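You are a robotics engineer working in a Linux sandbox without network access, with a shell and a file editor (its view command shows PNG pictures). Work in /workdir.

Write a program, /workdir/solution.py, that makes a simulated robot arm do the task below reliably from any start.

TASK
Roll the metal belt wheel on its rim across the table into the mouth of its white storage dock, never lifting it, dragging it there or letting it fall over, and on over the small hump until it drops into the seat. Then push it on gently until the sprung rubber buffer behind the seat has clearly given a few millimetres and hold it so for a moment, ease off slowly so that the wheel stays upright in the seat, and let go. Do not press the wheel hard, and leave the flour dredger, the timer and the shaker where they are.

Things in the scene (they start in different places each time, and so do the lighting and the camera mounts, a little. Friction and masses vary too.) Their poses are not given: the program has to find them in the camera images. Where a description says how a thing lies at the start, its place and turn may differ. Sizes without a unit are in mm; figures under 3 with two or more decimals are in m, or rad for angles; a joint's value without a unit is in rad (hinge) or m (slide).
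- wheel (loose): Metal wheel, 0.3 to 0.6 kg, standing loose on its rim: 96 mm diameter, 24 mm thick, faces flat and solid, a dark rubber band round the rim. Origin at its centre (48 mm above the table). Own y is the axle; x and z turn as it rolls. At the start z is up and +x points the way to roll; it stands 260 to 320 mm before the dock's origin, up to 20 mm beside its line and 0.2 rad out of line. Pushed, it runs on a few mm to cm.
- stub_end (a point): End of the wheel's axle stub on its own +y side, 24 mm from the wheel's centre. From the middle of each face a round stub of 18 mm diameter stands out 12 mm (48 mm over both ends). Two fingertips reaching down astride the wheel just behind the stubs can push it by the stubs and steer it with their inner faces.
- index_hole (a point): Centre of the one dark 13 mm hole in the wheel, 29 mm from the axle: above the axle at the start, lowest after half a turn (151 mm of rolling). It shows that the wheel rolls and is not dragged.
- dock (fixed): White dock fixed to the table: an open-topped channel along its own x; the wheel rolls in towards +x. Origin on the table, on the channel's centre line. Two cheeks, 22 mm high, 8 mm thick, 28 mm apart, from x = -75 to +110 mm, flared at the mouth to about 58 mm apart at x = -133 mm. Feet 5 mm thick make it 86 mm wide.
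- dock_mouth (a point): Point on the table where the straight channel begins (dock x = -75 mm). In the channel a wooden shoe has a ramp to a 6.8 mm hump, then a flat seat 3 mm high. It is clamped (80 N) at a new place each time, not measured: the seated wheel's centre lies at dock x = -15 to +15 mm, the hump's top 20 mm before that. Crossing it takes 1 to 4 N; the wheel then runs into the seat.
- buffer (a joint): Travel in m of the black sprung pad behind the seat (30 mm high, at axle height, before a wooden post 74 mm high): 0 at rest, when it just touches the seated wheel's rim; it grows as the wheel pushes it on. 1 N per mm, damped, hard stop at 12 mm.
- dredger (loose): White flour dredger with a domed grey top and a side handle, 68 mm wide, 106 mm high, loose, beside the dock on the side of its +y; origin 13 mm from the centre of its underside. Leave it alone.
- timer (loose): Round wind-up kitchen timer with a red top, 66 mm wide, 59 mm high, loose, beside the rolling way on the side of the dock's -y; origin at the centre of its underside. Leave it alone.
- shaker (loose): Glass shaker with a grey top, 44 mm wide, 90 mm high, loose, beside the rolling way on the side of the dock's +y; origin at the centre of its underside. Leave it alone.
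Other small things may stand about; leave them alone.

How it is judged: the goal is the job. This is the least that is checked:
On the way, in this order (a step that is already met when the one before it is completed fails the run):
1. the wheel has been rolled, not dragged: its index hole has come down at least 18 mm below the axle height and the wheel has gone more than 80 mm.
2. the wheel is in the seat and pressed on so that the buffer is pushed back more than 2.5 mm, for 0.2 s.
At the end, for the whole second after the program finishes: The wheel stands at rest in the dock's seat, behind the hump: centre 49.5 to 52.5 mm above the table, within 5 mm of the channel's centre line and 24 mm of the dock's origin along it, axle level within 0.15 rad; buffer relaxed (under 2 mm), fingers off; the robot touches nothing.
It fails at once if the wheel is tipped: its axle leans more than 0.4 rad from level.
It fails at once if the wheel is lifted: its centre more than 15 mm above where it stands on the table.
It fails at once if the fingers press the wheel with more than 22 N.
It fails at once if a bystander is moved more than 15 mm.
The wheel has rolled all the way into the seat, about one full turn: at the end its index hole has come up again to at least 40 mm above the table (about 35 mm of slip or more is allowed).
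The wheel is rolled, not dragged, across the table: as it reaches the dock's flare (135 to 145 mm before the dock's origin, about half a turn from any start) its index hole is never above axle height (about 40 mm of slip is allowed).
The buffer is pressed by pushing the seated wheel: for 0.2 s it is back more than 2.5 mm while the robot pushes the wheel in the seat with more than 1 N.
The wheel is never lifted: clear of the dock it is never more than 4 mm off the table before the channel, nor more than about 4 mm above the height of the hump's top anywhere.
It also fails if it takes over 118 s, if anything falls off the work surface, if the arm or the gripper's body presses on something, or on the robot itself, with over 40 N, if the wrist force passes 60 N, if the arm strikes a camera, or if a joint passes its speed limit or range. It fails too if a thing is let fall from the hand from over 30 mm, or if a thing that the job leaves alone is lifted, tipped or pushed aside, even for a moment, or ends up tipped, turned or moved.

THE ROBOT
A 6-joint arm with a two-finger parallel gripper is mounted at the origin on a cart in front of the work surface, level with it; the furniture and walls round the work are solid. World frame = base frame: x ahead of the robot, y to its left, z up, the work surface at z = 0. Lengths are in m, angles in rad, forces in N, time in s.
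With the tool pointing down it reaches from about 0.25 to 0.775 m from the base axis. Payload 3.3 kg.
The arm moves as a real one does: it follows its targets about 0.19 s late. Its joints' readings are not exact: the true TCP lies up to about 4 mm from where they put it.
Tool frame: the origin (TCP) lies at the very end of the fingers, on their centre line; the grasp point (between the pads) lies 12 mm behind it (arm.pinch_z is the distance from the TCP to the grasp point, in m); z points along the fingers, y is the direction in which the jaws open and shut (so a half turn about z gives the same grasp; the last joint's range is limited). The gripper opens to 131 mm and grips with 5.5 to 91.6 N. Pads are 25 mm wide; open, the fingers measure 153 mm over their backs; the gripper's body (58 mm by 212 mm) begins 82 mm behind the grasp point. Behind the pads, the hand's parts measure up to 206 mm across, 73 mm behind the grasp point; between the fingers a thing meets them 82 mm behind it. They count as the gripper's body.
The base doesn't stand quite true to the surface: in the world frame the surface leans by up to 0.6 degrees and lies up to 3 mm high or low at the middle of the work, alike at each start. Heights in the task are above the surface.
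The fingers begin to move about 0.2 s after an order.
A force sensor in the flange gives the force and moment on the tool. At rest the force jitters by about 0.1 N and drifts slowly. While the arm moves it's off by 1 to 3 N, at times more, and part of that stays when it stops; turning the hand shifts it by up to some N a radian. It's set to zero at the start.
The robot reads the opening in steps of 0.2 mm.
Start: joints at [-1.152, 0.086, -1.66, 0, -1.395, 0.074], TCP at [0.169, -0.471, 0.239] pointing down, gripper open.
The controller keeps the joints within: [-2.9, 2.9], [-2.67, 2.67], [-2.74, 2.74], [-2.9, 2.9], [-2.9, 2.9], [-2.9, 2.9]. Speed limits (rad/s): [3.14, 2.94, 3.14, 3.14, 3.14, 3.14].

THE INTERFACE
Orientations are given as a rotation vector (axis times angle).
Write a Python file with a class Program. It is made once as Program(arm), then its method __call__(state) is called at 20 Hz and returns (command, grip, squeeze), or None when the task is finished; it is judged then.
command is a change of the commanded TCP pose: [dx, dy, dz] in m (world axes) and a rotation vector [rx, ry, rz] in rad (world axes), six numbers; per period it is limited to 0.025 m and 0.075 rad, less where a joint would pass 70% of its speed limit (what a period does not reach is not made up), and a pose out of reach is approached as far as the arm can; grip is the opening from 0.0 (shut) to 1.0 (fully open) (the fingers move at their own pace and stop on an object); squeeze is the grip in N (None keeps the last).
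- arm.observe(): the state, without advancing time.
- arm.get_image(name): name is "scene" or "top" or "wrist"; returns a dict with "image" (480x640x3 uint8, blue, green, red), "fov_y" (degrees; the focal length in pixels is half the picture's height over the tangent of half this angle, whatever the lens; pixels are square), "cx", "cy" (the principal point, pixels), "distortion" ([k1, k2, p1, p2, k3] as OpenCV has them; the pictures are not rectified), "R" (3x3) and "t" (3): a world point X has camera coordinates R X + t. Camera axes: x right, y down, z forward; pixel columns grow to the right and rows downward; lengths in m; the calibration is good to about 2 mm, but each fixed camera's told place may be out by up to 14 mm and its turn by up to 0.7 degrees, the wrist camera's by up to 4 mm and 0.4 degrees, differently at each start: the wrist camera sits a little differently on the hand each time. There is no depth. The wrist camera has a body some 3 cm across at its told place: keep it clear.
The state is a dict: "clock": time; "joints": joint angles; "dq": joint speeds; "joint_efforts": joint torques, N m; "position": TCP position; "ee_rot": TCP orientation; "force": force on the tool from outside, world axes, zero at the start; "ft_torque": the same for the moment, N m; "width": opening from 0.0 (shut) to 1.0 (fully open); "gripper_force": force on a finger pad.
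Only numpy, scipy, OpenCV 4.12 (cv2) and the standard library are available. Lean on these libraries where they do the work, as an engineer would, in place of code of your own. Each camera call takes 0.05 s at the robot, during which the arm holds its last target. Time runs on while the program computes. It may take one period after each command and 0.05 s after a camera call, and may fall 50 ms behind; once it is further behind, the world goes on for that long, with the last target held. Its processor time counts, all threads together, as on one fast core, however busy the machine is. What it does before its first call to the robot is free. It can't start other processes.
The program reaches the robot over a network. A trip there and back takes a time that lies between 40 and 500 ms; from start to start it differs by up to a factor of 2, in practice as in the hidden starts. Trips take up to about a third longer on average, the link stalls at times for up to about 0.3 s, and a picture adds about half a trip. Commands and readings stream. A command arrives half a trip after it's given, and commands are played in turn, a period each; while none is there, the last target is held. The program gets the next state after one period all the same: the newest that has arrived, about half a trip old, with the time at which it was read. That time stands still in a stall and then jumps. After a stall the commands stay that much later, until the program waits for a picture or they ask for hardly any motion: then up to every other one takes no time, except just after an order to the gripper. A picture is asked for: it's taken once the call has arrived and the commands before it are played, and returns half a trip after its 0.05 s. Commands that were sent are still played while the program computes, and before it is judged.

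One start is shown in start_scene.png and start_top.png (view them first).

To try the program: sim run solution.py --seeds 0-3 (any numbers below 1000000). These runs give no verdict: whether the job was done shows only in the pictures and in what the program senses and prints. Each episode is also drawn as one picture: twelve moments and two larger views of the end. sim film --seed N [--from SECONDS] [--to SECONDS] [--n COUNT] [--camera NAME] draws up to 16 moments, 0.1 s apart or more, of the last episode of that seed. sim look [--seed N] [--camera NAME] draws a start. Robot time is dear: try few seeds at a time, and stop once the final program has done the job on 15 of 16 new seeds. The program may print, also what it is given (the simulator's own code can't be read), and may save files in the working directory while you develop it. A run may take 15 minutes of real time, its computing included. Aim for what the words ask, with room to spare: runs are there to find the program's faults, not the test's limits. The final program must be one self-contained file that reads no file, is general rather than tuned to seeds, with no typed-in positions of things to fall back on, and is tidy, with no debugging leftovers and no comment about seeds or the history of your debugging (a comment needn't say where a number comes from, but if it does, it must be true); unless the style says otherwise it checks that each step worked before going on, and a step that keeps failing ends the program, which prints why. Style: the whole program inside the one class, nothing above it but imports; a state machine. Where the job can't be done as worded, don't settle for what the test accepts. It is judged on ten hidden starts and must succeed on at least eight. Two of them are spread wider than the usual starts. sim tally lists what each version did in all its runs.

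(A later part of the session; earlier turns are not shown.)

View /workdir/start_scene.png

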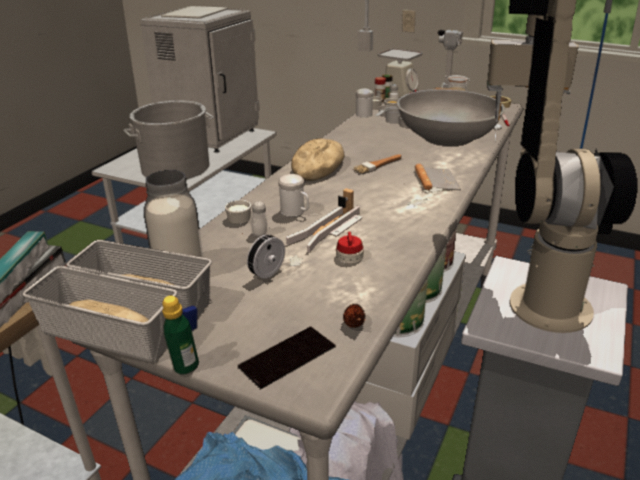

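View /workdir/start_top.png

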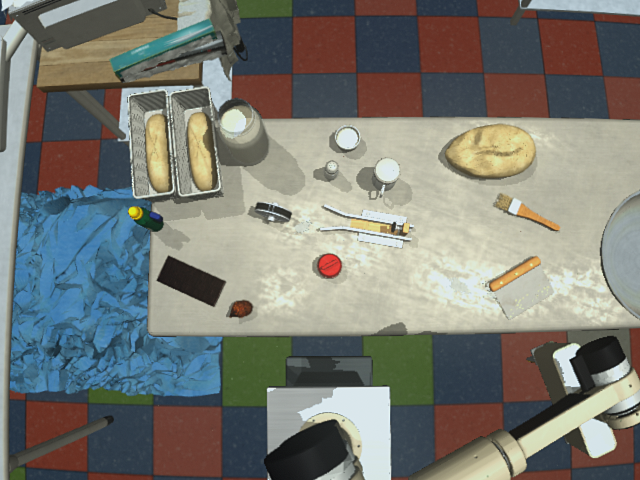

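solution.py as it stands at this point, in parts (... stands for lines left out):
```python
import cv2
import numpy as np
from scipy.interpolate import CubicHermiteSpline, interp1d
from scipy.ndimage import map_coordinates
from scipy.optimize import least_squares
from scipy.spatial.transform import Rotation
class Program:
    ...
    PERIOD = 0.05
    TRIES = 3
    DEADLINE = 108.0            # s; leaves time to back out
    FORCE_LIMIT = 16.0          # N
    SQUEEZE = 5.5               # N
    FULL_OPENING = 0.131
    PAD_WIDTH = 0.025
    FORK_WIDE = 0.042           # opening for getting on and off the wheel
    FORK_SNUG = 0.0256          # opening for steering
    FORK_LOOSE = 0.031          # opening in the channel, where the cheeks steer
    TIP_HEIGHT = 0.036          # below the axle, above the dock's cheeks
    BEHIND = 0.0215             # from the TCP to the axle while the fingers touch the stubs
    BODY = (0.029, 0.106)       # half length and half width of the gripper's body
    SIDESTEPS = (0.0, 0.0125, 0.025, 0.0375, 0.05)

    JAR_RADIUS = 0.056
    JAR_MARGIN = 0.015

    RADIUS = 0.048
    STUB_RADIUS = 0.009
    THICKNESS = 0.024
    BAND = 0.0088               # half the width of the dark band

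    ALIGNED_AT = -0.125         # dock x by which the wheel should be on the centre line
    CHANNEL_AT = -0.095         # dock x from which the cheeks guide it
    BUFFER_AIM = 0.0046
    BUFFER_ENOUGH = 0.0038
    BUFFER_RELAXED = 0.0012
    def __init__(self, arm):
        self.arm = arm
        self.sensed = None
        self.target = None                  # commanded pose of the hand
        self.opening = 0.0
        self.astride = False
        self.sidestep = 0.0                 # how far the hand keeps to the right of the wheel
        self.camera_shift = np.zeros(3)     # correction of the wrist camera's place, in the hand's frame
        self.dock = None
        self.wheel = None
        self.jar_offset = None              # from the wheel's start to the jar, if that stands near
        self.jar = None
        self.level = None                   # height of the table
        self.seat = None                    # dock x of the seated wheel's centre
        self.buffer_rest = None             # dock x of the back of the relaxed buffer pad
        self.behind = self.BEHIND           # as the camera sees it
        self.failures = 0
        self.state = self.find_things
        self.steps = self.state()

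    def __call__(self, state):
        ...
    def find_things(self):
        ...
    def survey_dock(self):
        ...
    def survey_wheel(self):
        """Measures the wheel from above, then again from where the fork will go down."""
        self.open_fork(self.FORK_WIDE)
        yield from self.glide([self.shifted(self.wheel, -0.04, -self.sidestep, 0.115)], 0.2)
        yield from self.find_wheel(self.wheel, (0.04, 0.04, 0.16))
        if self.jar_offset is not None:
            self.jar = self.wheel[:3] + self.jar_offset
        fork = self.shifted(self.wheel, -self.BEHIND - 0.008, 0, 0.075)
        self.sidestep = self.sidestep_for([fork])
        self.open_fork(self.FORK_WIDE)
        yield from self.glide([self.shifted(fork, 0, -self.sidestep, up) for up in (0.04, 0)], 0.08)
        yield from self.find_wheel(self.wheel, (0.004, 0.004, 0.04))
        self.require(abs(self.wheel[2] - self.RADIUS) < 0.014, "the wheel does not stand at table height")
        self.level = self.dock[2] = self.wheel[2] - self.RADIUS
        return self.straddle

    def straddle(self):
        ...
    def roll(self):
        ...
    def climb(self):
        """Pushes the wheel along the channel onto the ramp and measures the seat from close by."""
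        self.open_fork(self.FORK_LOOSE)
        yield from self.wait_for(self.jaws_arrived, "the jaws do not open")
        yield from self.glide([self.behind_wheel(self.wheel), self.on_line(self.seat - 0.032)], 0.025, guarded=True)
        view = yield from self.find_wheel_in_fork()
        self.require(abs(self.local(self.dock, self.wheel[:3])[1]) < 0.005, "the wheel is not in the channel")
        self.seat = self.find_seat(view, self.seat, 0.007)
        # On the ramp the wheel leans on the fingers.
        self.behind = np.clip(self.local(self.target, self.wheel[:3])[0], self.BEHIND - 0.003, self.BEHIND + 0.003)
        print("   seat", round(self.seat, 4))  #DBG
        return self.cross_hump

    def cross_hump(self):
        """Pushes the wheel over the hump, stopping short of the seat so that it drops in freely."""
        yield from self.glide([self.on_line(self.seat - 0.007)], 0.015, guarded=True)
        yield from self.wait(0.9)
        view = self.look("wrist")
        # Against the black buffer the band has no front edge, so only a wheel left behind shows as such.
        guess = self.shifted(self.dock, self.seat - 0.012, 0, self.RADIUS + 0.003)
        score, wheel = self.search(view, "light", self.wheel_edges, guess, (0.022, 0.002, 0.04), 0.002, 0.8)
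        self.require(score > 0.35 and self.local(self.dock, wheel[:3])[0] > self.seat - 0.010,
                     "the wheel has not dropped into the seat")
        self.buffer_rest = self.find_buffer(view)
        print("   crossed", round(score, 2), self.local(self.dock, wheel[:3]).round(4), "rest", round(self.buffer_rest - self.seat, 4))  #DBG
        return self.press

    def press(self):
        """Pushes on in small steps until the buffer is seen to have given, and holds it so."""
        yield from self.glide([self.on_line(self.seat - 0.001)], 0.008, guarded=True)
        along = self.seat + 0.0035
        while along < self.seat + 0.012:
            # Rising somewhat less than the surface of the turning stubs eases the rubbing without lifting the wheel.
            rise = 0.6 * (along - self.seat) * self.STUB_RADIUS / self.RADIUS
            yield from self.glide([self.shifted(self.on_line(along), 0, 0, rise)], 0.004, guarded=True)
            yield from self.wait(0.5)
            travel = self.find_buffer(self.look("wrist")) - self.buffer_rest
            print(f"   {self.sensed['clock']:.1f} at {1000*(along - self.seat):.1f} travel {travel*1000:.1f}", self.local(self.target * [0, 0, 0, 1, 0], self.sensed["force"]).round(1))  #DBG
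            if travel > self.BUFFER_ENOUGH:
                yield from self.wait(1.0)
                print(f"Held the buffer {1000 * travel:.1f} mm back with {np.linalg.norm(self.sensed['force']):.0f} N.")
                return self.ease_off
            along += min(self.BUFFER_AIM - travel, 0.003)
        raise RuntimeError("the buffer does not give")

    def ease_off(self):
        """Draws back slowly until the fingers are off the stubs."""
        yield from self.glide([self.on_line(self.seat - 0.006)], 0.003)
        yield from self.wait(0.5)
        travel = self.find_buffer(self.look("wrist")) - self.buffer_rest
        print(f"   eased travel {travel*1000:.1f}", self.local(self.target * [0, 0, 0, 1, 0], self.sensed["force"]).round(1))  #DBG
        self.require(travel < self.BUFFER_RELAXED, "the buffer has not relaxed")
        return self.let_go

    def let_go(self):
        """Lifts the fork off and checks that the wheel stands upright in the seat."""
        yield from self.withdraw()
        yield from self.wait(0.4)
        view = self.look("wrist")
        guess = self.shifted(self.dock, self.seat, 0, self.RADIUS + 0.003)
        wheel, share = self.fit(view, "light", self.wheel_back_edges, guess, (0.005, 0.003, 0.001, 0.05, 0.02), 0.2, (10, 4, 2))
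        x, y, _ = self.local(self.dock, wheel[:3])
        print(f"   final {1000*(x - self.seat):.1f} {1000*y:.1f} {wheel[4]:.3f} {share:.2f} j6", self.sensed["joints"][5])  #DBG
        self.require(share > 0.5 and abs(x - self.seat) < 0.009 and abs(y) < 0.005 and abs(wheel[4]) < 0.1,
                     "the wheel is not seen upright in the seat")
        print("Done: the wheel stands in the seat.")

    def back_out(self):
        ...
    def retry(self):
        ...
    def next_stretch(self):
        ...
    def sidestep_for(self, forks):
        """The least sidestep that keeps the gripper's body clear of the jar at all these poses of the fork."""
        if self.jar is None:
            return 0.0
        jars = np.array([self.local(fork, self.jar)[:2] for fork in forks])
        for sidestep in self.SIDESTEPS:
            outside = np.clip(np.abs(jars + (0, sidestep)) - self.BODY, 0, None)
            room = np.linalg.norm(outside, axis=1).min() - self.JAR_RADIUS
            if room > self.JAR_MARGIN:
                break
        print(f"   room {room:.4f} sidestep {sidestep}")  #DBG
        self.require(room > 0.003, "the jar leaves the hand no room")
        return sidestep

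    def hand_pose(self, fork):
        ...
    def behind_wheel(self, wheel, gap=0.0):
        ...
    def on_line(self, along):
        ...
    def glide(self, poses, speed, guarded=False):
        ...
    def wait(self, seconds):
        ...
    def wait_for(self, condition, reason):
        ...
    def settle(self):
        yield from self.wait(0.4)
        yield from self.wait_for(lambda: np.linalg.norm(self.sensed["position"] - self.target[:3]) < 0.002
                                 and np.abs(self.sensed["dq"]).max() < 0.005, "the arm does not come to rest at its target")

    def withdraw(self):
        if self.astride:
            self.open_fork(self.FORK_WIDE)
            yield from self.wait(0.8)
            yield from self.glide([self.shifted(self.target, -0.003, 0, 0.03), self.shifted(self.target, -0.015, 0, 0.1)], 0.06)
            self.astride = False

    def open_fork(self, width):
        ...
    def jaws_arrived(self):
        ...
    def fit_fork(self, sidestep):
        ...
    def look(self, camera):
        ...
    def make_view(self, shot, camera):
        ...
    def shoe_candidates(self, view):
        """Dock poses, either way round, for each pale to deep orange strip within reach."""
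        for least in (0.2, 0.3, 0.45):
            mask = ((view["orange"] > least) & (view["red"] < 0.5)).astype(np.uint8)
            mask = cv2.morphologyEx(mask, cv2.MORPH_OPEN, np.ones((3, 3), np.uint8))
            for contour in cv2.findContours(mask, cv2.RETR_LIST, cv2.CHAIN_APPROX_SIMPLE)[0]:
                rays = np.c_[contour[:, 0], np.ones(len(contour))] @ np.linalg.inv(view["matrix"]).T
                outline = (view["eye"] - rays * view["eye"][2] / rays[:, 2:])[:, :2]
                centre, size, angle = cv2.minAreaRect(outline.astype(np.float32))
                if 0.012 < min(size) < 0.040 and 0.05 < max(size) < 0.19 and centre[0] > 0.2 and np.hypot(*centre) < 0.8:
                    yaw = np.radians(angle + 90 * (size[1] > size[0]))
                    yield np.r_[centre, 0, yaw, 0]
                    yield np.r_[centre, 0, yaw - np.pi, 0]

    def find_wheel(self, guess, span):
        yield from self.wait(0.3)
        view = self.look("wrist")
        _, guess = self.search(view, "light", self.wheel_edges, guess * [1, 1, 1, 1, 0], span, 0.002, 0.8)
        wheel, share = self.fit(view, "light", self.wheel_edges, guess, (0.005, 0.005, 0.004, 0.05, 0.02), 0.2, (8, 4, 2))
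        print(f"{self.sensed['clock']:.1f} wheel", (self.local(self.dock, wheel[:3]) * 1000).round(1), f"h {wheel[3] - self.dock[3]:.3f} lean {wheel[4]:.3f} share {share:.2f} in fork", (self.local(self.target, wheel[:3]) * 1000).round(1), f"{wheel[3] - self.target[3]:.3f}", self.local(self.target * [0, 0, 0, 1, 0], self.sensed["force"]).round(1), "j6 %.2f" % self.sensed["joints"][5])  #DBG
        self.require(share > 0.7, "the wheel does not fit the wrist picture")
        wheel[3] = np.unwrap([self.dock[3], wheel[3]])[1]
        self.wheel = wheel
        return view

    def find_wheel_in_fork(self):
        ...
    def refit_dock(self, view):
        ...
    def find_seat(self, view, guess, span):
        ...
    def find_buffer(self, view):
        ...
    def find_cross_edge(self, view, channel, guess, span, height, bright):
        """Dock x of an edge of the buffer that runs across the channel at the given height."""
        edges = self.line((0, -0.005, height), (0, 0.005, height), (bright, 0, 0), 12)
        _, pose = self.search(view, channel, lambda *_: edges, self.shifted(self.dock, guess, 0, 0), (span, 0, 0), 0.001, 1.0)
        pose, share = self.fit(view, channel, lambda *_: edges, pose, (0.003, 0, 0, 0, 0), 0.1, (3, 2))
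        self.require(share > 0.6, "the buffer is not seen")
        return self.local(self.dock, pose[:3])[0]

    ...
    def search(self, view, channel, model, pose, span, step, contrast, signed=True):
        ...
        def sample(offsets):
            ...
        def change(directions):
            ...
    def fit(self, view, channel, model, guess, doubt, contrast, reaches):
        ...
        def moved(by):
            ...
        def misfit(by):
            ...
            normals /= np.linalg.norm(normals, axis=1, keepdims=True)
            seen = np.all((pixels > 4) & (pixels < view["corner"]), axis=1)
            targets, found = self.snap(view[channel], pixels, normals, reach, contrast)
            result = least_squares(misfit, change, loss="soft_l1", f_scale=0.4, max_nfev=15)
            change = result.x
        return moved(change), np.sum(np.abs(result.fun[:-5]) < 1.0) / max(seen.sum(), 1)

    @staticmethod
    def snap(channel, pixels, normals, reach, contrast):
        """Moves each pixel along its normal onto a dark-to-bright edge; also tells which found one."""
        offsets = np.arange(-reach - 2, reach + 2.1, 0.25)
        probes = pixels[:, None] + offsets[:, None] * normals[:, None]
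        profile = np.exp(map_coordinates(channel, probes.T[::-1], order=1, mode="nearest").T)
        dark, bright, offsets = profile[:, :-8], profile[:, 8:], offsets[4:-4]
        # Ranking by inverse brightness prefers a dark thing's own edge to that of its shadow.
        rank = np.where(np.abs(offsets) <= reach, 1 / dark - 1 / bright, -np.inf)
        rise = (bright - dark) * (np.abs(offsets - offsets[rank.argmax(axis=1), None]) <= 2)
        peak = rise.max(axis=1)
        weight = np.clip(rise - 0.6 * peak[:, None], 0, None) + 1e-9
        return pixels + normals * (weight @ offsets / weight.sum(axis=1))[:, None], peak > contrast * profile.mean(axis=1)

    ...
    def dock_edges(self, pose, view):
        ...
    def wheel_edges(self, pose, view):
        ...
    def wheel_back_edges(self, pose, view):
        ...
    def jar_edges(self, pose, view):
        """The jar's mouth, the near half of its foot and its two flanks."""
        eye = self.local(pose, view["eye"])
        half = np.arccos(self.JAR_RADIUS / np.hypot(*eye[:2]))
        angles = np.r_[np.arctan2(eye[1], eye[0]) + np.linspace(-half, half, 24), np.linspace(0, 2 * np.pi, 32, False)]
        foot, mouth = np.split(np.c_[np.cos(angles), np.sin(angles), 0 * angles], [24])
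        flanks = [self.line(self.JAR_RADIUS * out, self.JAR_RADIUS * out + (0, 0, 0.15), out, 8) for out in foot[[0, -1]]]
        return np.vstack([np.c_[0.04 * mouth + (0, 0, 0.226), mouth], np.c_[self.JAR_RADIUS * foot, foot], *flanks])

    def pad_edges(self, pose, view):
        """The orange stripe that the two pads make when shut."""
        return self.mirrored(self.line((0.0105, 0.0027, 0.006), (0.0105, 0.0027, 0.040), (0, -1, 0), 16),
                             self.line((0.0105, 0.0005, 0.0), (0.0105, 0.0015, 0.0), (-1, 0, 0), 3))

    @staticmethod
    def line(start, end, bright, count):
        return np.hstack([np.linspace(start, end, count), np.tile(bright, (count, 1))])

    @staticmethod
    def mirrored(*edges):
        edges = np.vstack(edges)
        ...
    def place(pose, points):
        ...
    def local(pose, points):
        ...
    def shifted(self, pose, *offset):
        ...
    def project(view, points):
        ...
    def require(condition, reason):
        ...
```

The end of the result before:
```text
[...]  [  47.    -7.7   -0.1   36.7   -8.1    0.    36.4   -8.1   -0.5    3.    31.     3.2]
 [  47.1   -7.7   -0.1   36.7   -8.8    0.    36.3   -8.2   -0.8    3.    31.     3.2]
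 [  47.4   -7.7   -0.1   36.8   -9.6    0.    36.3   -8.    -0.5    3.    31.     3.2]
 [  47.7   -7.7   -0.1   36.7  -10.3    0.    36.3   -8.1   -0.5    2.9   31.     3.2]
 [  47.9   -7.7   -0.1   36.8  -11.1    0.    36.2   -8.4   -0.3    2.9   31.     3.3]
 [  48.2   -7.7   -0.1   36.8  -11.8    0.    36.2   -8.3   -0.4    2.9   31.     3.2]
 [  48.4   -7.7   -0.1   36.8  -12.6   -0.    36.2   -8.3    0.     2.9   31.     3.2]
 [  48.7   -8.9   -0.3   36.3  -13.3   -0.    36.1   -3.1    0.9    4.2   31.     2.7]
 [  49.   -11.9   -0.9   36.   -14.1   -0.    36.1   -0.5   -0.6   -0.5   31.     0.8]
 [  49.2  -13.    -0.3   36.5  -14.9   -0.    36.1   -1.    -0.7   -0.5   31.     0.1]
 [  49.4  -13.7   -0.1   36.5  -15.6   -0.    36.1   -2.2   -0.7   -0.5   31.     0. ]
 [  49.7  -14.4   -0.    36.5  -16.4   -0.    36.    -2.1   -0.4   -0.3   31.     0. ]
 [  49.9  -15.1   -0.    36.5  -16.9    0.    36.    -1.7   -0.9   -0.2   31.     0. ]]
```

```bash
cd /workdir; cp solution.py debug_version.py; python3 - <<'E'
s=''.join(l for l in open('solution.py') if '#DBG' not in l)
def rep(a,b):
    global s
    assert s.count(a)==1,(s.count(a),a)
    s=s.replace(a,b)
rep('''        self.level = self.dock[2] = self.wheel[2] - self.RADIUS
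''','''        self.level = self.dock[2] = self.wheel[2] - self.RADIUS
        self.report("The wheel starts", self.wheel)
''')
rep('''        self.open_fork(self.FORK_LOOSE)
''','''        self.report("The wheel enters the channel", self.wheel)
        self.open_fork(self.FORK_LOOSE)
''')
rep('''        print("Done: the wheel stands in the seat.")
''','''        self.report("Done: the wheel stands in the seat", wheel)
''')
rep('''        self.require(travel < self.BUFFER_RELAXED, "the buffer has not relaxed")
''','''        self.require(travel < self.BUFFER_RELAXED, "the buffer has not relaxed")
        print(f"Eased off: the buffer is {1000 * travel:.1f} mm back.")
''')
rep('''                print(f"Held the buffer {1000 * travel:.1f} mm back with {np.linalg.norm(self.sensed['force']):.0f} N.")
''','''                force = np.linalg.norm(self.sensed["force"])
                print(f"Held the buffer {1000 * travel:.1f} mm back with {force:.0f} N.")
''')
rep('''    @staticmethod
    def require(''','''    def report(self, event, wheel):
        x, y, _ = 1000 * self.local(self.dock, wheel[:3])
        print(f"{event} at dock x {x:.0f} mm, y {y:.1f} mm, "
              f"{wheel[3] - self.dock[3]:.2f} rad out of line, leaning {wheel[4]:.2f} rad.")

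    @staticmethod
    def require(''')
rep('''        yield from self.wait_for(lambda: np.linalg.norm(self.sensed["position"] - self.target[:3]) < 0.002
                                 and np.abs(self.sensed["dq"]).max() < 0.005, "the arm does not come to rest at its target")
''','''        yield from self.wait_for(self.arm_arrived, "the arm does not come to rest at its target")

    def arm_arrived(self):
        miss = np.linalg.norm(self.sensed["position"] - self.target[:3])
        return miss < 0.002 and np.abs(self.sensed["dq"]).max() < 0.005
''')
rep('''            yield from self.glide([self.shifted(self.target, -0.003, 0, 0.03), self.shifted(self.target, -0.015, 0, 0.1)], 0.06)
''','''            way = [self.shifted(self.target, -0.003, 0, 0.03), self.shifted(self.target, -0.015, 0, 0.1)]
            yield from self.glide(way, 0.06)
''')
rep('''        wheel, share = self.fit(view, "light", self.wheel_back_edges, guess, (0.005, 0.003, 0.001, 0.05, 0.02), 0.2, (10, 4, 2))
''','''        doubt = (0.005, 0.003, 0.001, 0.05, 0.02)
        wheel, share = self.fit(view, "light", self.wheel_back_edges, guess, doubt, 0.2, (10, 4, 2))
''')
rep('''        wheel, share = self.fit(view, "light", self.wheel_edges, guess, (0.005, 0.005, 0.004, 0.05, 0.02), 0.2, (8, 4, 2))
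''','''        doubt = (0.005, 0.005, 0.004, 0.05, 0.02)
        wheel, share = self.fit(view, "light", self.wheel_edges, guess, doubt, 0.2, (8, 4, 2))
''')
rep('''                if 0.012 < min(size) < 0.040 and 0.05 < max(size) < 0.19 and centre[0] > 0.2 and np.hypot(*centre) < 0.8:
''','''                in_reach = centre[0] > 0.2 and np.hypot(*centre) < 0.8
                if in_reach and 0.012 < min(size) < 0.040 and 0.05 < max(size) < 0.19:
''')
rep('''        _, pose = self.search(view, channel, lambda *_: edges, self.shifted(self.dock, guess, 0, 0), (span, 0, 0), 0.001, 1.0)
''','''        pose = self.shifted(self.dock, guess, 0, 0)
        _, pose = self.search(view, channel, lambda *_: edges, pose, (span, 0, 0), 0.001, 1.0)
''')
rep('''        return pixels + normals * (weight @ offsets / weight.sum(axis=1))[:, None], peak > contrast * profile.mean(axis=1)
''','''        shift = weight @ offsets / weight.sum(axis=1)
        return pixels + normals * shift[:, None], peak > contrast * profile.mean(axis=1)
''')
rep('''        angles = np.r_[np.arctan2(eye[1], eye[0]) + np.linspace(-half, half, 24), np.linspace(0, 2 * np.pi, 32, False)]
''','''        facing = np.arctan2(eye[1], eye[0])
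        angles = np.r_[facing + np.linspace(-half, half, 24), np.linspace(0, 2 * np.pi, 32, endpoint=False)]
''')
rep('''        flanks = [self.line(self.JAR_RADIUS * out, self.JAR_RADIUS * out + (0, 0, 0.15), out, 8) for out in foot[[0, -1]]]
        return np.vstack([np.c_[0.04 * mouth + (0, 0, 0.226), mouth], np.c_[self.JAR_RADIUS * foot, foot], *flanks])
''','''        flanks = [self.line(self.JAR_RADIUS * out, self.JAR_RADIUS * out + (0, 0, 0.15), out, 8)
                  for out in foot[[0, -1]]]
        return np.vstack([np.c_[self.JAR_MOUTH * mouth + (0, 0, self.JAR_HEIGHT), mouth],
                          np.c_[self.JAR_RADIUS * foot, foot], *flanks])
''')
rep("    JAR_MARGIN","    JAR_MOUTH = 0.040\n    JAR_HEIGHT = 0.226\n    JAR_MARGIN")
rep("        self.behind = self.BEHIND           # as the camera sees it","        self.behind = self.BEHIND           # measured anew on the ramp")
rep('''        # Against the black buffer the band has no front edge, so only a wheel left behind shows as such.
''','''        # Touching the black buffer, the band merges with it and the wheel seems further on than it is.
''')
open('solution.py','w').write(s)
E
awk 'length>120{print FILENAME": "FNR": "length}' solution.py; cat solution.py
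```

```text
solution.py: 419: 123
import cv2
import numpy as np
from scipy.interpolate import CubicHermiteSpline, interp1d
from scipy.ndimage import map_coordinates
from scipy.optimize import least_squares
from scipy.spatial.transform import Rotation


class Program:
    """Rolls the belt wheel into its dock, with the fingers held astride it as a loose fork.

    The fork pushes the axle stubs and steers with its inner faces. The wrist camera rides
    ahead of the fingers, over the wheel, and measures wheel, dock and buffer between pushes.
    Where the gripper's wide body would meet the tall flour jar, the hand keeps to the right
    with its jaws opened by as much, so that the left finger stays at the wheel.

    Each state is a generator that yields arm commands and returns the next state. A state
    whose check fails raises RuntimeError and is tried again, a few times at most.
    A pose is (x, y, z, yaw, lean) in the world frame. Lengths are in m, angles in rad.
    """

    PERIOD = 0.05
    TRIES = 3
    DEADLINE = 108.0            # s; leaves time to back out
    FORCE_LIMIT = 16.0          # N
    SQUEEZE = 5.5               # N

    FULL_OPENING = 0.131
    PAD_WIDTH = 0.025
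    FORK_WIDE = 0.042           # opening for getting on and off the wheel
    FORK_SNUG = 0.0256          # opening for steering
    FORK_LOOSE = 0.031          # opening in the channel, where the cheeks steer
    TIP_HEIGHT = 0.036          # below the axle, above the dock's cheeks
    BEHIND = 0.0215             # from the TCP to the axle while the fingers touch the stubs
    BODY = (0.029, 0.106)       # half length and half width of the gripper's body
    SIDESTEPS = (0.0, 0.0125, 0.025, 0.0375, 0.05)

    JAR_RADIUS = 0.056
    JAR_MOUTH = 0.040
    JAR_HEIGHT = 0.226
    JAR_MARGIN = 0.015

    RADIUS = 0.048
    STUB_RADIUS = 0.009
    THICKNESS = 0.024
    BAND = 0.0088               # half the width of the dark band

    ALIGNED_AT = -0.125         # dock x by which the wheel should be on the centre line
    CHANNEL_AT = -0.095         # dock x from which the cheeks guide it
    BUFFER_AIM = 0.0046
    BUFFER_ENOUGH = 0.0038
    BUFFER_RELAXED = 0.0012

    def __init__(self, arm):
        self.arm = arm
        self.sensed = None
        self.target = None                  # commanded pose of the hand
        self.opening = 0.0
        self.astride = False
        self.sidestep = 0.0                 # how far the hand keeps to the right of the wheel
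        self.camera_shift = np.zeros(3)     # correction of the wrist camera's place, in the hand's frame
        self.dock = None
        self.wheel = None
        self.jar_offset = None              # from the wheel's start to the jar, if that stands near
        self.jar = None
        self.level = None                   # height of the table
        self.seat = None                    # dock x of the seated wheel's centre
        self.buffer_rest = None             # dock x of the back of the relaxed buffer pad
        self.behind = self.BEHIND           # measured anew on the ramp
        self.failures = 0
        self.state = self.find_things
        self.steps = self.state()

    def __call__(self, state):
        self.sensed = state
        while self.state is not None:
            try:
                return next(self.steps), self.opening / self.FULL_OPENING, self.SQUEEZE
            except StopIteration as done:
                self.failures = 0
                self.state = done.value
            except RuntimeError as reason:
                self.failures += 1
                print(f"{self.state.__name__} failed: {reason}")
                if self.failures < self.TRIES:
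                    self.steps = self.retry()
                    continue
                print("Giving up: that step keeps failing.")
                self.state = self.back_out
            if self.state is not None:
                if state["clock"] > self.DEADLINE and self.state != self.back_out:
                    print("Giving up: out of time.")
                    self.state = self.back_out
                self.steps = self.state()
        return None

    # ------------------------------------------------------------------ states

    def find_things(self):
        """Finds dock, wheel and jar roughly in the top picture and points the tool straight down."""
        view = self.look("top")
        matches = [self.search(view, "white", self.dock_edges, guess, (0.048, 0.006, 0.08), 0.003, 0.15)
                   for guess in self.shoe_candidates(view)]
        score, self.dock = max(matches, key=lambda match: match[0], default=(0, None))
        self.require(score > 0.55, "no dock in the top picture")
        start = self.shifted(self.dock, -0.29, 0, self.RADIUS)
        score, self.wheel = self.search(view, "light", self.wheel_edges, start, (0.081, 0.06, 0.44), 0.003, 0.6)
        self.require(score > 0.4, "no wheel in the top picture")
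        beside = self.shifted(self.wheel, -0.03, 0.19, -self.RADIUS)
        score, jar = self.search(view, "light", self.jar_edges, beside, (0.16, 0.1, 0), 0.002, 0.1, signed=False)
        self.jar_offset = jar[:3] - self.wheel[:3] if score > 0.3 else None
        turn = Rotation.from_rotvec(self.sensed["ee_rot"])
        ahead = turn.apply([1, 0, 0])
        self.target = np.r_[self.sensed["position"], np.arctan2(ahead[1], ahead[0]), 0]
        upright = Rotation.from_euler("ZX", [self.target[3], np.pi])
        yield np.r_[0, 0, 0, (upright * turn.inv()).as_rotvec()]
        return self.survey_dock

    def survey_dock(self):
        """Calibrates the wrist camera on the shut fingers, then measures the dock and its seat."""
        yield from self.glide([self.shifted(self.dock * [1, 1, 0, 1, 0], -0.065, 0, 0.22)], 0.25)
        yield from self.settle()
        self.camera_shift = np.zeros(3)
        view = self.look("wrist")
        hand = np.r_[self.sensed["position"], self.target[3:]]
        pads, share = self.fit(view, "orange", self.pad_edges, hand, (0.005, 0.005, 0, 0, 0), 0.2, (16, 4, 2))
        self.require(share > 0.6, "the finger pads are not where the wrist camera should see them")
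        self.camera_shift = -self.local(hand, pads[:3])
        view["eye"] += hand[:3] - pads[:3]

        _, guess = self.search(view, "white", self.dock_edges, self.dock, (0.04, 0.04, 0.08), 0.002, 0.15)
        dock, share = self.fit(view, "white", self.dock_edges, guess, (0.005, 0.005, 0.002, 0.05, 0), 0.05, (5, 3, 2))
        self.require(share > 0.5, "the dock does not fit the wrist picture")
        self.dock = dock
        self.seat = self.find_seat(view, 0.0, 0.026)
        return self.survey_wheel

    def survey_wheel(self):
        """Measures the wheel from above, then again from where the fork will go down."""
        self.open_fork(self.FORK_WIDE)
        yield from self.glide([self.shifted(self.wheel, -0.04, -self.sidestep, 0.115)], 0.2)
        yield from self.find_wheel(self.wheel, (0.04, 0.04, 0.16))
        if self.jar_offset is not None:
            self.jar = self.wheel[:3] + self.jar_offset
        fork = self.shifted(self.wheel, -self.BEHIND - 0.008, 0, 0.075)
        self.sidestep = self.sidestep_for([fork])
        self.open_fork(self.FORK_WIDE)
        yield from self.glide([self.shifted(fork, 0, -self.sidestep, up) for up in (0.04, 0)], 0.08)
        yield from self.find_wheel(self.wheel, (0.004, 0.004, 0.04))
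        self.require(abs(self.wheel[2] - self.RADIUS) < 0.014, "the wheel does not stand at table height")
        self.level = self.dock[2] = self.wheel[2] - self.RADIUS
        self.report("The wheel starts", self.wheel)
        return self.straddle

    def straddle(self):
        """Lowers the fork behind the stubs, centres it and narrows it."""
        self.astride = True
        yield from self.glide([self.behind_wheel(self.wheel, gap=0.008)], 0.05, guarded=True)
        yield from self.find_wheel(self.wheel, (0.006, 0.004, 0.04))
        ahead, aside, _ = self.local(self.target, self.wheel[:3])
        self.require(ahead > self.BEHIND and abs(aside - self.sidestep) < 0.005, "the wheel is not in the fork")
        yield from self.fit_fork(self.sidestep)
        return self.roll

    def roll(self):
        """Pushes the wheel one short stretch along a curve that merges into the dock's centre line."""
        if self.local(self.dock, self.wheel[:3])[0] > self.CHANNEL_AT:
            return self.climb
        wheels = self.next_stretch()
        # The fork has to turn through its play before it turns the wheel.
        play = (self.FORK_SNUG - self.THICKNESS) / self.PAD_WIDTH
        lead = play * np.clip((wheels[-1][3] - wheels[0][3]) / 0.04, -1, 1)
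        forks = [self.shifted(wheel, -self.behind, 0, 0) + [0, 0, 0, lead, 0] for wheel in wheels]
        sidestep = self.sidestep_for([*forks, self.shifted(self.wheel, -self.behind - 0.004, 0, 0)])
        if sidestep and lead < 0:   # the left finger alone can't steer to the right
            forks = [self.shifted(self.wheel, along - self.behind, 0, 0) for along in (0, 0.012)]
        if sidestep != self.sidestep:
            yield from self.fit_fork(sidestep)
        yield from self.glide([self.hand_pose(fork) for fork in forks], 0.025, guarded=True)
        view = yield from self.find_wheel_in_fork()
        if -0.20 < self.local(self.dock, self.wheel[:3])[0] < -0.11:
            self.refit_dock(view)
        return self.roll

    def climb(self):
        """Pushes the wheel along the channel onto the ramp and measures the seat from close by."""
        self.report("The wheel enters the channel", self.wheel)
        self.open_fork(self.FORK_LOOSE)
        yield from self.wait_for(self.jaws_arrived, "the jaws do not open")
        yield from self.glide([self.behind_wheel(self.wheel), self.on_line(self.seat - 0.032)], 0.025, guarded=True)
        view = yield from self.find_wheel_in_fork()
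        self.require(abs(self.local(self.dock, self.wheel[:3])[1]) < 0.005, "the wheel is not in the channel")
        self.seat = self.find_seat(view, self.seat, 0.007)
        # On the ramp the wheel leans on the fingers.
        self.behind = np.clip(self.local(self.target, self.wheel[:3])[0], self.BEHIND - 0.003, self.BEHIND + 0.003)
        return self.cross_hump

    def cross_hump(self):
        """Pushes the wheel over the hump, stopping short of the seat so that it drops in freely."""
        yield from self.glide([self.on_line(self.seat - 0.007)], 0.015, guarded=True)
        yield from self.wait(0.9)
        view = self.look("wrist")
        # Touching the black buffer, the band merges with it and the wheel seems further on than it is.
        guess = self.shifted(self.dock, self.seat - 0.012, 0, self.RADIUS + 0.003)
        score, wheel = self.search(view, "light", self.wheel_edges, guess, (0.022, 0.002, 0.04), 0.002, 0.8)
        self.require(score > 0.35 and self.local(self.dock, wheel[:3])[0] > self.seat - 0.010,
                     "the wheel has not dropped into the seat")
        self.buffer_rest = self.find_buffer(view)
        return self.press

    def press(self):
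        """Pushes on in small steps until the buffer is seen to have given, and holds it so."""
        yield from self.glide([self.on_line(self.seat - 0.001)], 0.008, guarded=True)
        along = self.seat + 0.0035
        while along < self.seat + 0.012:
            # Rising somewhat less than the surface of the turning stubs eases the rubbing without lifting the wheel.
            rise = 0.6 * (along - self.seat) * self.STUB_RADIUS / self.RADIUS
            yield from self.glide([self.shifted(self.on_line(along), 0, 0, rise)], 0.004, guarded=True)
            yield from self.wait(0.5)
            travel = self.find_buffer(self.look("wrist")) - self.buffer_rest
            if travel > self.BUFFER_ENOUGH:
                yield from self.wait(1.0)
                force = np.linalg.norm(self.sensed["force"])
                print(f"Held the buffer {1000 * travel:.1f} mm back with {force:.0f} N.")
                return self.ease_off
            along += min(self.BUFFER_AIM - travel, 0.003)
        raise RuntimeError("the buffer does not give")

    def ease_off(self):
        """Draws back slowly until the fingers are off the stubs."""
        yield from self.glide([self.on_line(self.seat - 0.006)], 0.003)
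        yield from self.wait(0.5)
        travel = self.find_buffer(self.look("wrist")) - self.buffer_rest
        self.require(travel < self.BUFFER_RELAXED, "the buffer has not relaxed")
        print(f"Eased off: the buffer is {1000 * travel:.1f} mm back.")
        return self.let_go

    def let_go(self):
        """Lifts the fork off and checks that the wheel stands upright in the seat."""
        yield from self.withdraw()
        yield from self.wait(0.4)
        view = self.look("wrist")
        guess = self.shifted(self.dock, self.seat, 0, self.RADIUS + 0.003)
        doubt = (0.005, 0.003, 0.001, 0.05, 0.02)
        wheel, share = self.fit(view, "light", self.wheel_back_edges, guess, doubt, 0.2, (10, 4, 2))
        x, y, _ = self.local(self.dock, wheel[:3])
        self.require(share > 0.5 and abs(x - self.seat) < 0.009 and abs(y) < 0.005 and abs(wheel[4]) < 0.1,
                     "the wheel is not seen upright in the seat")
        self.report("Done: the wheel stands in the seat", wheel)

    def back_out(self):
        """Ends a failed job with the hand clear of the wheel."""
        yield from self.withdraw()

    def retry(self):
        """Takes any load off the wheel, looks for it afresh if it is on its way, and starts the state over."""
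        if self.astride:
            yield from self.glide([self.shifted(self.target, -0.005, 0, 0)], 0.005)
        yield from self.wait(0.5)
        if self.state in (self.roll, self.climb):
            yield from self.find_wheel_in_fork()
        return (yield from self.state())

    # ------------------------------------------------------------------ planning

    def next_stretch(self):
        """Wheel poses along the first part of the curve to the centre line; the tighter, the shorter."""
        x, y, _ = self.local(self.dock, self.wheel[:3])
        slope = np.tan(self.wheel[3] - self.dock[3])
        path = CubicHermiteSpline([x, max(self.ALIGNED_AT, x + 0.06)], [y, 0], [slope, 0])
        length = np.clip(0.08 / (abs(path(x, 2)) + 1e-6), 0.012, 0.030 if x < -0.18 else 0.022)
        return [self.shifted(self.dock, along, path(along), 0) + [0, 0, 0, np.arctan(path(along, 1)), 0]
                for along in np.linspace(x, x + length, 8)]

    def sidestep_for(self, forks):
        """The least sidestep that keeps the gripper's body clear of the jar at all these poses of the fork."""
        if self.jar is None:
            return 0.0
        jars = np.array([self.local(fork, self.jar)[:2] for fork in forks])
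        for sidestep in self.SIDESTEPS:
            outside = np.clip(np.abs(jars + (0, sidestep)) - self.BODY, 0, None)
            room = np.linalg.norm(outside, axis=1).min() - self.JAR_RADIUS
< truncated lines 284-337 >
...t[:3])
        return miss < 0.002 and np.abs(self.sensed["dq"]).max() < 0.005

    def withdraw(self):
        if self.astride:
            self.open_fork(self.FORK_WIDE)
            yield from self.wait(0.8)
            way = [self.shifted(self.target, -0.003, 0, 0.03), self.shifted(self.target, -0.015, 0, 0.1)]
            yield from self.glide(way, 0.06)
            self.astride = False

    def open_fork(self, width):
        self.opening = min(width + 2 * self.sidestep, self.FULL_OPENING)

    def jaws_arrived(self):
        return abs(self.sensed["width"] * self.FULL_OPENING - self.opening) < 0.0006

    def fit_fork(self, sidestep):
        """Sets the fork snug just behind the stubs; the jaws open before the hand shifts and close after."""
        yield from self.glide([self.behind_wheel(self.wheel, gap=0.004)], 0.02, guarded=True)
        if sidestep != self.sidestep:
            widen, self.sidestep = sidestep > self.sidestep, sidestep
            if widen:
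                self.open_fork(self.FORK_SNUG)
                yield from self.wait_for(self.jaws_arrived, "the jaws do not open")
            yield from self.glide([self.behind_wheel(self.wheel, gap=0.004)], 0.03, guarded=True)
            yield from self.wait(0.3)
        self.open_fork(self.FORK_SNUG)
        yield from self.wait_for(self.jaws_arrived, "the jaws do not close")

    # ------------------------------------------------------------------ measurements

    def look(self, camera):
        shot = self.arm.get_image(camera)
        self.sensed = self.arm.observe()
        return self.make_view(shot, camera)

    def make_view(self, shot, camera):
        """A rectified picture as logarithmic colour channels, with its pinhole camera."""
        focal = shot["image"].shape[0] / 2 / np.tan(np.radians(shot["fov_y"]) / 2)
        lens = np.array([[focal, 0, shot["cx"]], [0, focal, shot["cy"]], [0, 0, 1]])
        image = cv2.undistort(shot["image"], lens, np.asarray(shot["distortion"]))
        blue, green, red = cv2.split(np.log(image.astype(np.float32) + 10))
        turn = np.asarray(shot["R"])
        view = {"matrix": lens @ turn, "eye": -turn.T @ shot["t"], "corner": (636, 476),
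                "white": blue, "light": (blue + green + red) / 3, "orange": red - blue, "red": red - green}
        if camera == "wrist":
            view["eye"] += self.place(self.target, self.camera_shift) - self.target[:3]
            view["corner"] = (636, 300)     # the gripper's body hides the rows below
            # Wipes out the thin bright marks across the band.
            view["light"] = cv2.morphologyEx(view["light"], cv2.MORPH_OPEN, np.ones((9, 1), np.uint8))
        return view

    def shoe_candidates(self, view):
        """Dock poses, either way round, for each pale to deep orange strip within reach."""
        for least in (0.2, 0.3, 0.45):
            mask = ((view["orange"] > least) & (view["red"] < 0.5)).astype(np.uint8)
            mask = cv2.morphologyEx(mask, cv2.MORPH_OPEN, np.ones((3, 3), np.uint8))
            for contour in cv2.findContours(mask, cv2.RETR_LIST, cv2.CHAIN_APPROX_SIMPLE)[0]:
                rays = np.c_[contour[:, 0], np.ones(len(contour))] @ np.linalg.inv(view["matrix"]).T
                outline = (view["eye"] - rays * view["eye"][2] / rays[:, 2:])[:, :2]
                centre, size, angle = cv2.minAreaRect(outline.astype(np.float32))
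                in_reach = centre[0] > 0.2 and np.hypot(*centre) < 0.8
                if in_reach and 0.012 < min(size) < 0.040 and 0.05 < max(size) < 0.19:
                    yaw = np.radians(angle + 90 * (size[1] > size[0]))
                    yield np.r_[centre, 0, yaw, 0]
                    yield np.r_[centre, 0, yaw - np.pi, 0]

    def find_wheel(self, guess, span):
        yield from self.wait(0.3)
        view = self.look("wrist")
        _, guess = self.search(view, "light", self.wheel_edges, guess * [1, 1, 1, 1, 0], span, 0.002, 0.8)
        doubt = (0.005, 0.005, 0.004, 0.05, 0.02)
        wheel, share = self.fit(view, "light", self.wheel_edges, guess, doubt, 0.2, (8, 4, 2))
        self.require(share > 0.7, "the wheel does not fit the wrist picture")
        wheel[3] = np.unwrap([self.dock[3], wheel[3]])[1]
        self.wheel = wheel
        return view

    def find_wheel_in_fork(self):
        """Measures the wheel, which may have run on ahead of the fingers."""
        guess = self.shifted(self.target, self.BEHIND + 0.012, self.sidestep, self.RADIUS - self.TIP_HEIGHT)
        view = yield from self.find_wheel(guess, (0.022, 0.004, 0.12))
        self.require(self.local(self.target, self.wheel[:3])[0] > self.BEHIND - 0.006, "the fingers have passed the stubs")
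        return view

    def refit_dock(self, view):
        """Refines the dock's pose from close by, on the edges that the wheel does not hide."""
        edges = self.dock_edges(self.dock, view)
        edges = edges[edges[:, 0] > self.local(self.dock, self.wheel[:3])[0] + self.RADIUS + 0.005]
        dock, share = self.fit(view, "white", lambda *_: edges, self.dock, (0.002, 0.002, 0, 0.001, 0), 0.05, (6, 3, 2))
        if share > 0.5:
            self.dock = dock

    def find_seat(self, view, guess, span):
        """Dock x of the seat, from the foot of the buffer pad seen against the orange shoe."""
        return self.find_cross_edge(view, "orange", guess + self.RADIUS, span, 0.036, -1) - self.RADIUS

    def find_buffer(self, view):
        """Dock x of the back of the buffer pad, seen against its metal washer."""
        return self.find_cross_edge(view, "light", self.seat + self.RADIUS + 0.011, 0.007, 0.064, 1)

    def find_cross_edge(self, view, channel, guess, span, height, bright):
        """Dock x of an edge of the buffer that runs across the channel at the given height."""
        edges = self.line((0, -0.005, height), (0, 0.005, height), (bright, 0, 0), 12)
        pose = self.shifted(self.dock, guess, 0, 0)
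        _, pose = self.search(view, channel, lambda *_: edges, pose, (span, 0, 0), 0.001, 1.0)
        pose, share = self.fit(view, channel, lambda *_: edges, pose, (0.003, 0, 0, 0, 0), 0.1, (3, 2))
        self.require(share > 0.6, "the buffer is not seen")
        return self.local(self.dock, pose[:3])[0]

    # ------------------------------------------------------------------ matching edge models to a picture

    def search(self, view, channel, model, pose, span, step, contrast, signed=True):
        """Best (score, pose) on a grid of +-span (along, across, yaw) about the pose; scores reach 1.

        Unsigned, either side of an edge may be the bright one, and contrast along the edge counts against it.
        """
        def sample(offsets):
            points = self.place(turned, edges[:, :3] + offsets)
            rays = ((points - view["eye"]) @ view["matrix"].T).astype(np.float32)
            u, v, depth = (rays[:, i] + moves[:, i, None] for i in range(3))
            return cv2.remap(view[channel], u / depth, v / depth, cv2.INTER_LINEAR, borderMode=cv2.BORDER_REPLICATE)

        def change(directions):
            return np.tanh((sample(step * directions) - sample(-step * directions)) / contrast)

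        edges = model(pose, view)
        edges = edges[self.project(view, self.place(pose, edges[:, :3]))[:, 1] < view["corner"][1]]
        self.require(len(edges) > 0, "what is looked for lies outside the picture")
        axes = [np.arange(-half, half + 1e-9, step) for half in span[:2]]
        shifts = self.place(pose, np.stack(np.meshgrid(*axes, [0.0]), -1).reshape(-1, 3)) - pose[:3]
        moves = (shifts @ view["matrix"].T).astype(np.float32)
        best = (-np.inf, pose)
        for turn in np.arange(-span[2], span[2] + 1e-9, 0.04):
            turned = pose + [0, 0, 0, turn, 0]
            scores = change(edges[:, 3:])
            if not signed:
                scores = np.abs(scores) - np.abs(change(np.cross(edges[:, 3:], (0, 0, 1))))
            scores = scores.mean(axis=1)
            if scores.max() > best[0]:
                best = (scores.max(), turned + np.r_[shifts[scores.argmax()], 0, 0])
        return best

    def fit(self, view, channel, model, guess, doubt, contrast, reaches):
        """Refines a pose on the edges found within each reach (pixels) in turn.

        The doubt says how far each coordinate of the guess may be off, in the guess's own axes.
        Returns the pose and the share of the model's visible edge points that lie on an edge.
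        """
        def moved(by):
            return np.r_[self.place(guess, by[:3] * doubt[:3]), guess[3:] + by[3:] * doubt[3:]]

        def misfit(by):
            error = self.project(view, self.place(moved(by), edges[:, :3])) - targets
            return np.r_[np.sum(error * normals, axis=1)[seen & found], 0.5 * by]

        change = np.zeros(5)
        for reach in reaches:
            pose = moved(change)
            edges = model(pose, view)
            pixels = self.project(view, self.place(pose, edges[:, :3]))
            normals = self.project(view, self.place(pose, edges[:, :3] + 0.001 * edges[:, 3:])) - pixels
            normals /= np.linalg.norm(normals, axis=1, keepdims=True)
            seen = np.all((pixels > 4) & (pixels < view["corner"]), axis=1)
            targets, found = self.snap(view[channel], pixels, normals, reach, contrast)
            result = least_squares(misfit, change, loss="soft_l1", f_scale=0.4, max_nfev=15)
            change = result.x
        return moved(change), np.sum(np.abs(result.fun[:-5]) < 1.0) / max(seen.sum(), 1)

    @staticmethod
    def snap(channel, pixels, normals, reach, contrast):
        """Moves each pixel along its normal onto a dark-to-bright edge; also tells which found one."""
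        offsets = np.arange(-reach - 2, reach + 2.1, 0.25)
        probes = pixels[:, None] + offsets[:, None] * normals[:, None]
        profile = np.exp(map_coordinates(channel, probes.T[::-1], order=1, mode="nearest").T)
        dark, bright, offsets = profile[:, :-8], profile[:, 8:], offsets[4:-4]
        # Ranking by inverse brightness prefers a dark thing's own edge to that of its shadow.
        rank = np.where(np.abs(offsets) <= reach, 1 / dark - 1 / bright, -np.inf)
        rise = (bright - dark) * (np.abs(offsets - offsets[rank.argmax(axis=1), None]) <= 2)
        peak = rise.max(axis=1)
        weight = np.clip(rise - 0.6 * peak[:, None], 0, None) + 1e-9
        shift = weight @ offsets / weight.sum(axis=1)
        return pixels + normals * shift[:, None], peak > contrast * profile.mean(axis=1)

    # ------------------------------------------------------------------ edge models
    # Each row is a point on an edge and the direction to its bright side, in the thing's own frame.

    def dock_edges(self, pose, view):
        """Both sides of the top of the flares and cheeks, and the outline of the feet."""
        return self.mirrored(self.line((-0.128, 0.0280, 0.022), (-0.079, 0.0156, 0.022), (0.26, 0.97, 0), 12),
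                             self.line((-0.126, 0.0345, 0.022), (-0.079, 0.0222, 0.022), (-0.26, -0.97, 0), 12),
                             self.line((-0.070, 0.0146, 0.022), (0.025, 0.0146, 0.022), (0, 1, 0), 16),
                             self.line((-0.070, 0.0212, 0.022), (-0.040, 0.0212, 0.022), (0, -1, 0), 6),
                             self.line((-0.026, 0.0426, 0.005), (0.080, 0.0426, 0.005), (0, -1, 0), 16),
                             self.line((-0.030, 0.0270, 0.005), (-0.030, 0.0400, 0.005), (1, 0, 0), 5))

    def wheel_edges(self, pose, view):
        """The outline of the dark band as seen from the camera."""
        eye = self.local(pose, view["eye"])
        middle = np.arctan2(eye[0], eye[2])
        half = np.arccos(self.RADIUS / np.hypot(eye[0], eye[2]))
        edges = [[self.RADIUS * np.sin(angle), self.BAND, self.RADIUS * np.cos(angle), 0, 1, 0]
                 for angle in middle + np.linspace(-1, 1, 30) * (half - 0.25)]
        for angle in (middle - half, middle + half):
            out = np.array([np.sin(angle), 0, np.cos(angle)])
            edges.append(self.line(self.RADIUS * out + (0, 0.001, 0), self.RADIUS * out + (0, 0.006, 0), out, 10))
        return self.mirrored(*edges)

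    def wheel_back_edges(self, pose, view):
        """The same without its front end, which merges with the buffer."""
        edges = self.wheel_edges(pose, view)
        return edges[edges[:, 0] < 0.8 * self.RADIUS]

    def jar_edges(self, pose, view):
        """The jar's mouth, the near half of its foot and its two flanks."""
        eye = self.local(pose, view["eye"])
        half = np.arccos(self.JAR_RADIUS / np.hypot(*eye[:2]))
        facing = np.arctan2(eye[1], eye[0])
        angles = np.r_[facing + np.linspace(-half, half, 24), np.linspace(0, 2 * np.pi, 32, endpoint=False)]
        foot, mouth = np.split(np.c_[np.cos(angles), np.sin(angles), 0 * angles], [24])
        flanks = [self.line(self.JAR_RADIUS * out, self.JAR_RADIUS * out + (0, 0, 0.15), out, 8)
                  for out in foot[[0, -1]]]
        return np.vstack([np.c_[self.JAR_MOUTH * mouth + (0, 0, self.JAR_HEIGHT), mouth],
                          np.c_[self.JAR_RADIUS * foot, foot], *flanks])

    def pad_edges(self, pose, view):
        """The orange stripe that the two pads make when shut."""
        return self.mirrored(self.line((0.0105, 0.0027, 0.006), (0.0105, 0.0027, 0.040), (0, -1, 0), 16),
                             self.line((0.0105, 0.0005, 0.0), (0.0105, 0.0015, 0.0), (-1, 0, 0), 3))

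    @staticmethod
    def line(start, end, bright, count):
        return np.hstack([np.linspace(start, end, count), np.tile(bright, (count, 1))])

    @staticmethod
    def mirrored(*edges):
        edges = np.vstack(edges)
        return np.vstack([edges, edges * [1, -1, 1, 1, -1, 1]])

    # ------------------------------------------------------------------ helpers

    @staticmethod
    def place(pose, points):
        """From the pose's frame to the world."""
        return Rotation.from_euler("ZX", pose[3:]).apply(points) + pose[:3]

    @staticmethod
    def local(pose, points):
        """From the world to the pose's frame."""
        return Rotation.from_euler("ZX", pose[3:]).apply(points - pose[:3], inverse=True)

    def shifted(self, pose, *offset):
        """The pose stood upright and moved along its own axes."""
        upright = pose * [1, 1, 1, 1, 0]
        return np.r_[self.place(upright, offset), upright[3:]]

    @staticmethod
    def project(view, points):
        rays = (points - view["eye"]) @ view["matrix"].T
        return rays[:, :2] / rays[:, 2:]

    def report(self, event, wheel):
        x, y, _ = 1000 * self.local(self.dock, wheel[:3])
        print(f"{event} at dock x {x:.0f} mm, y {y:.1f} mm, "
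              f"{wheel[3] - self.dock[3]:.2f} rad out of line, leaning {wheel[4]:.2f} rad.")

    @staticmethod
    def require(condition, reason):
        if not condition:
            raise RuntimeError(reason)
```

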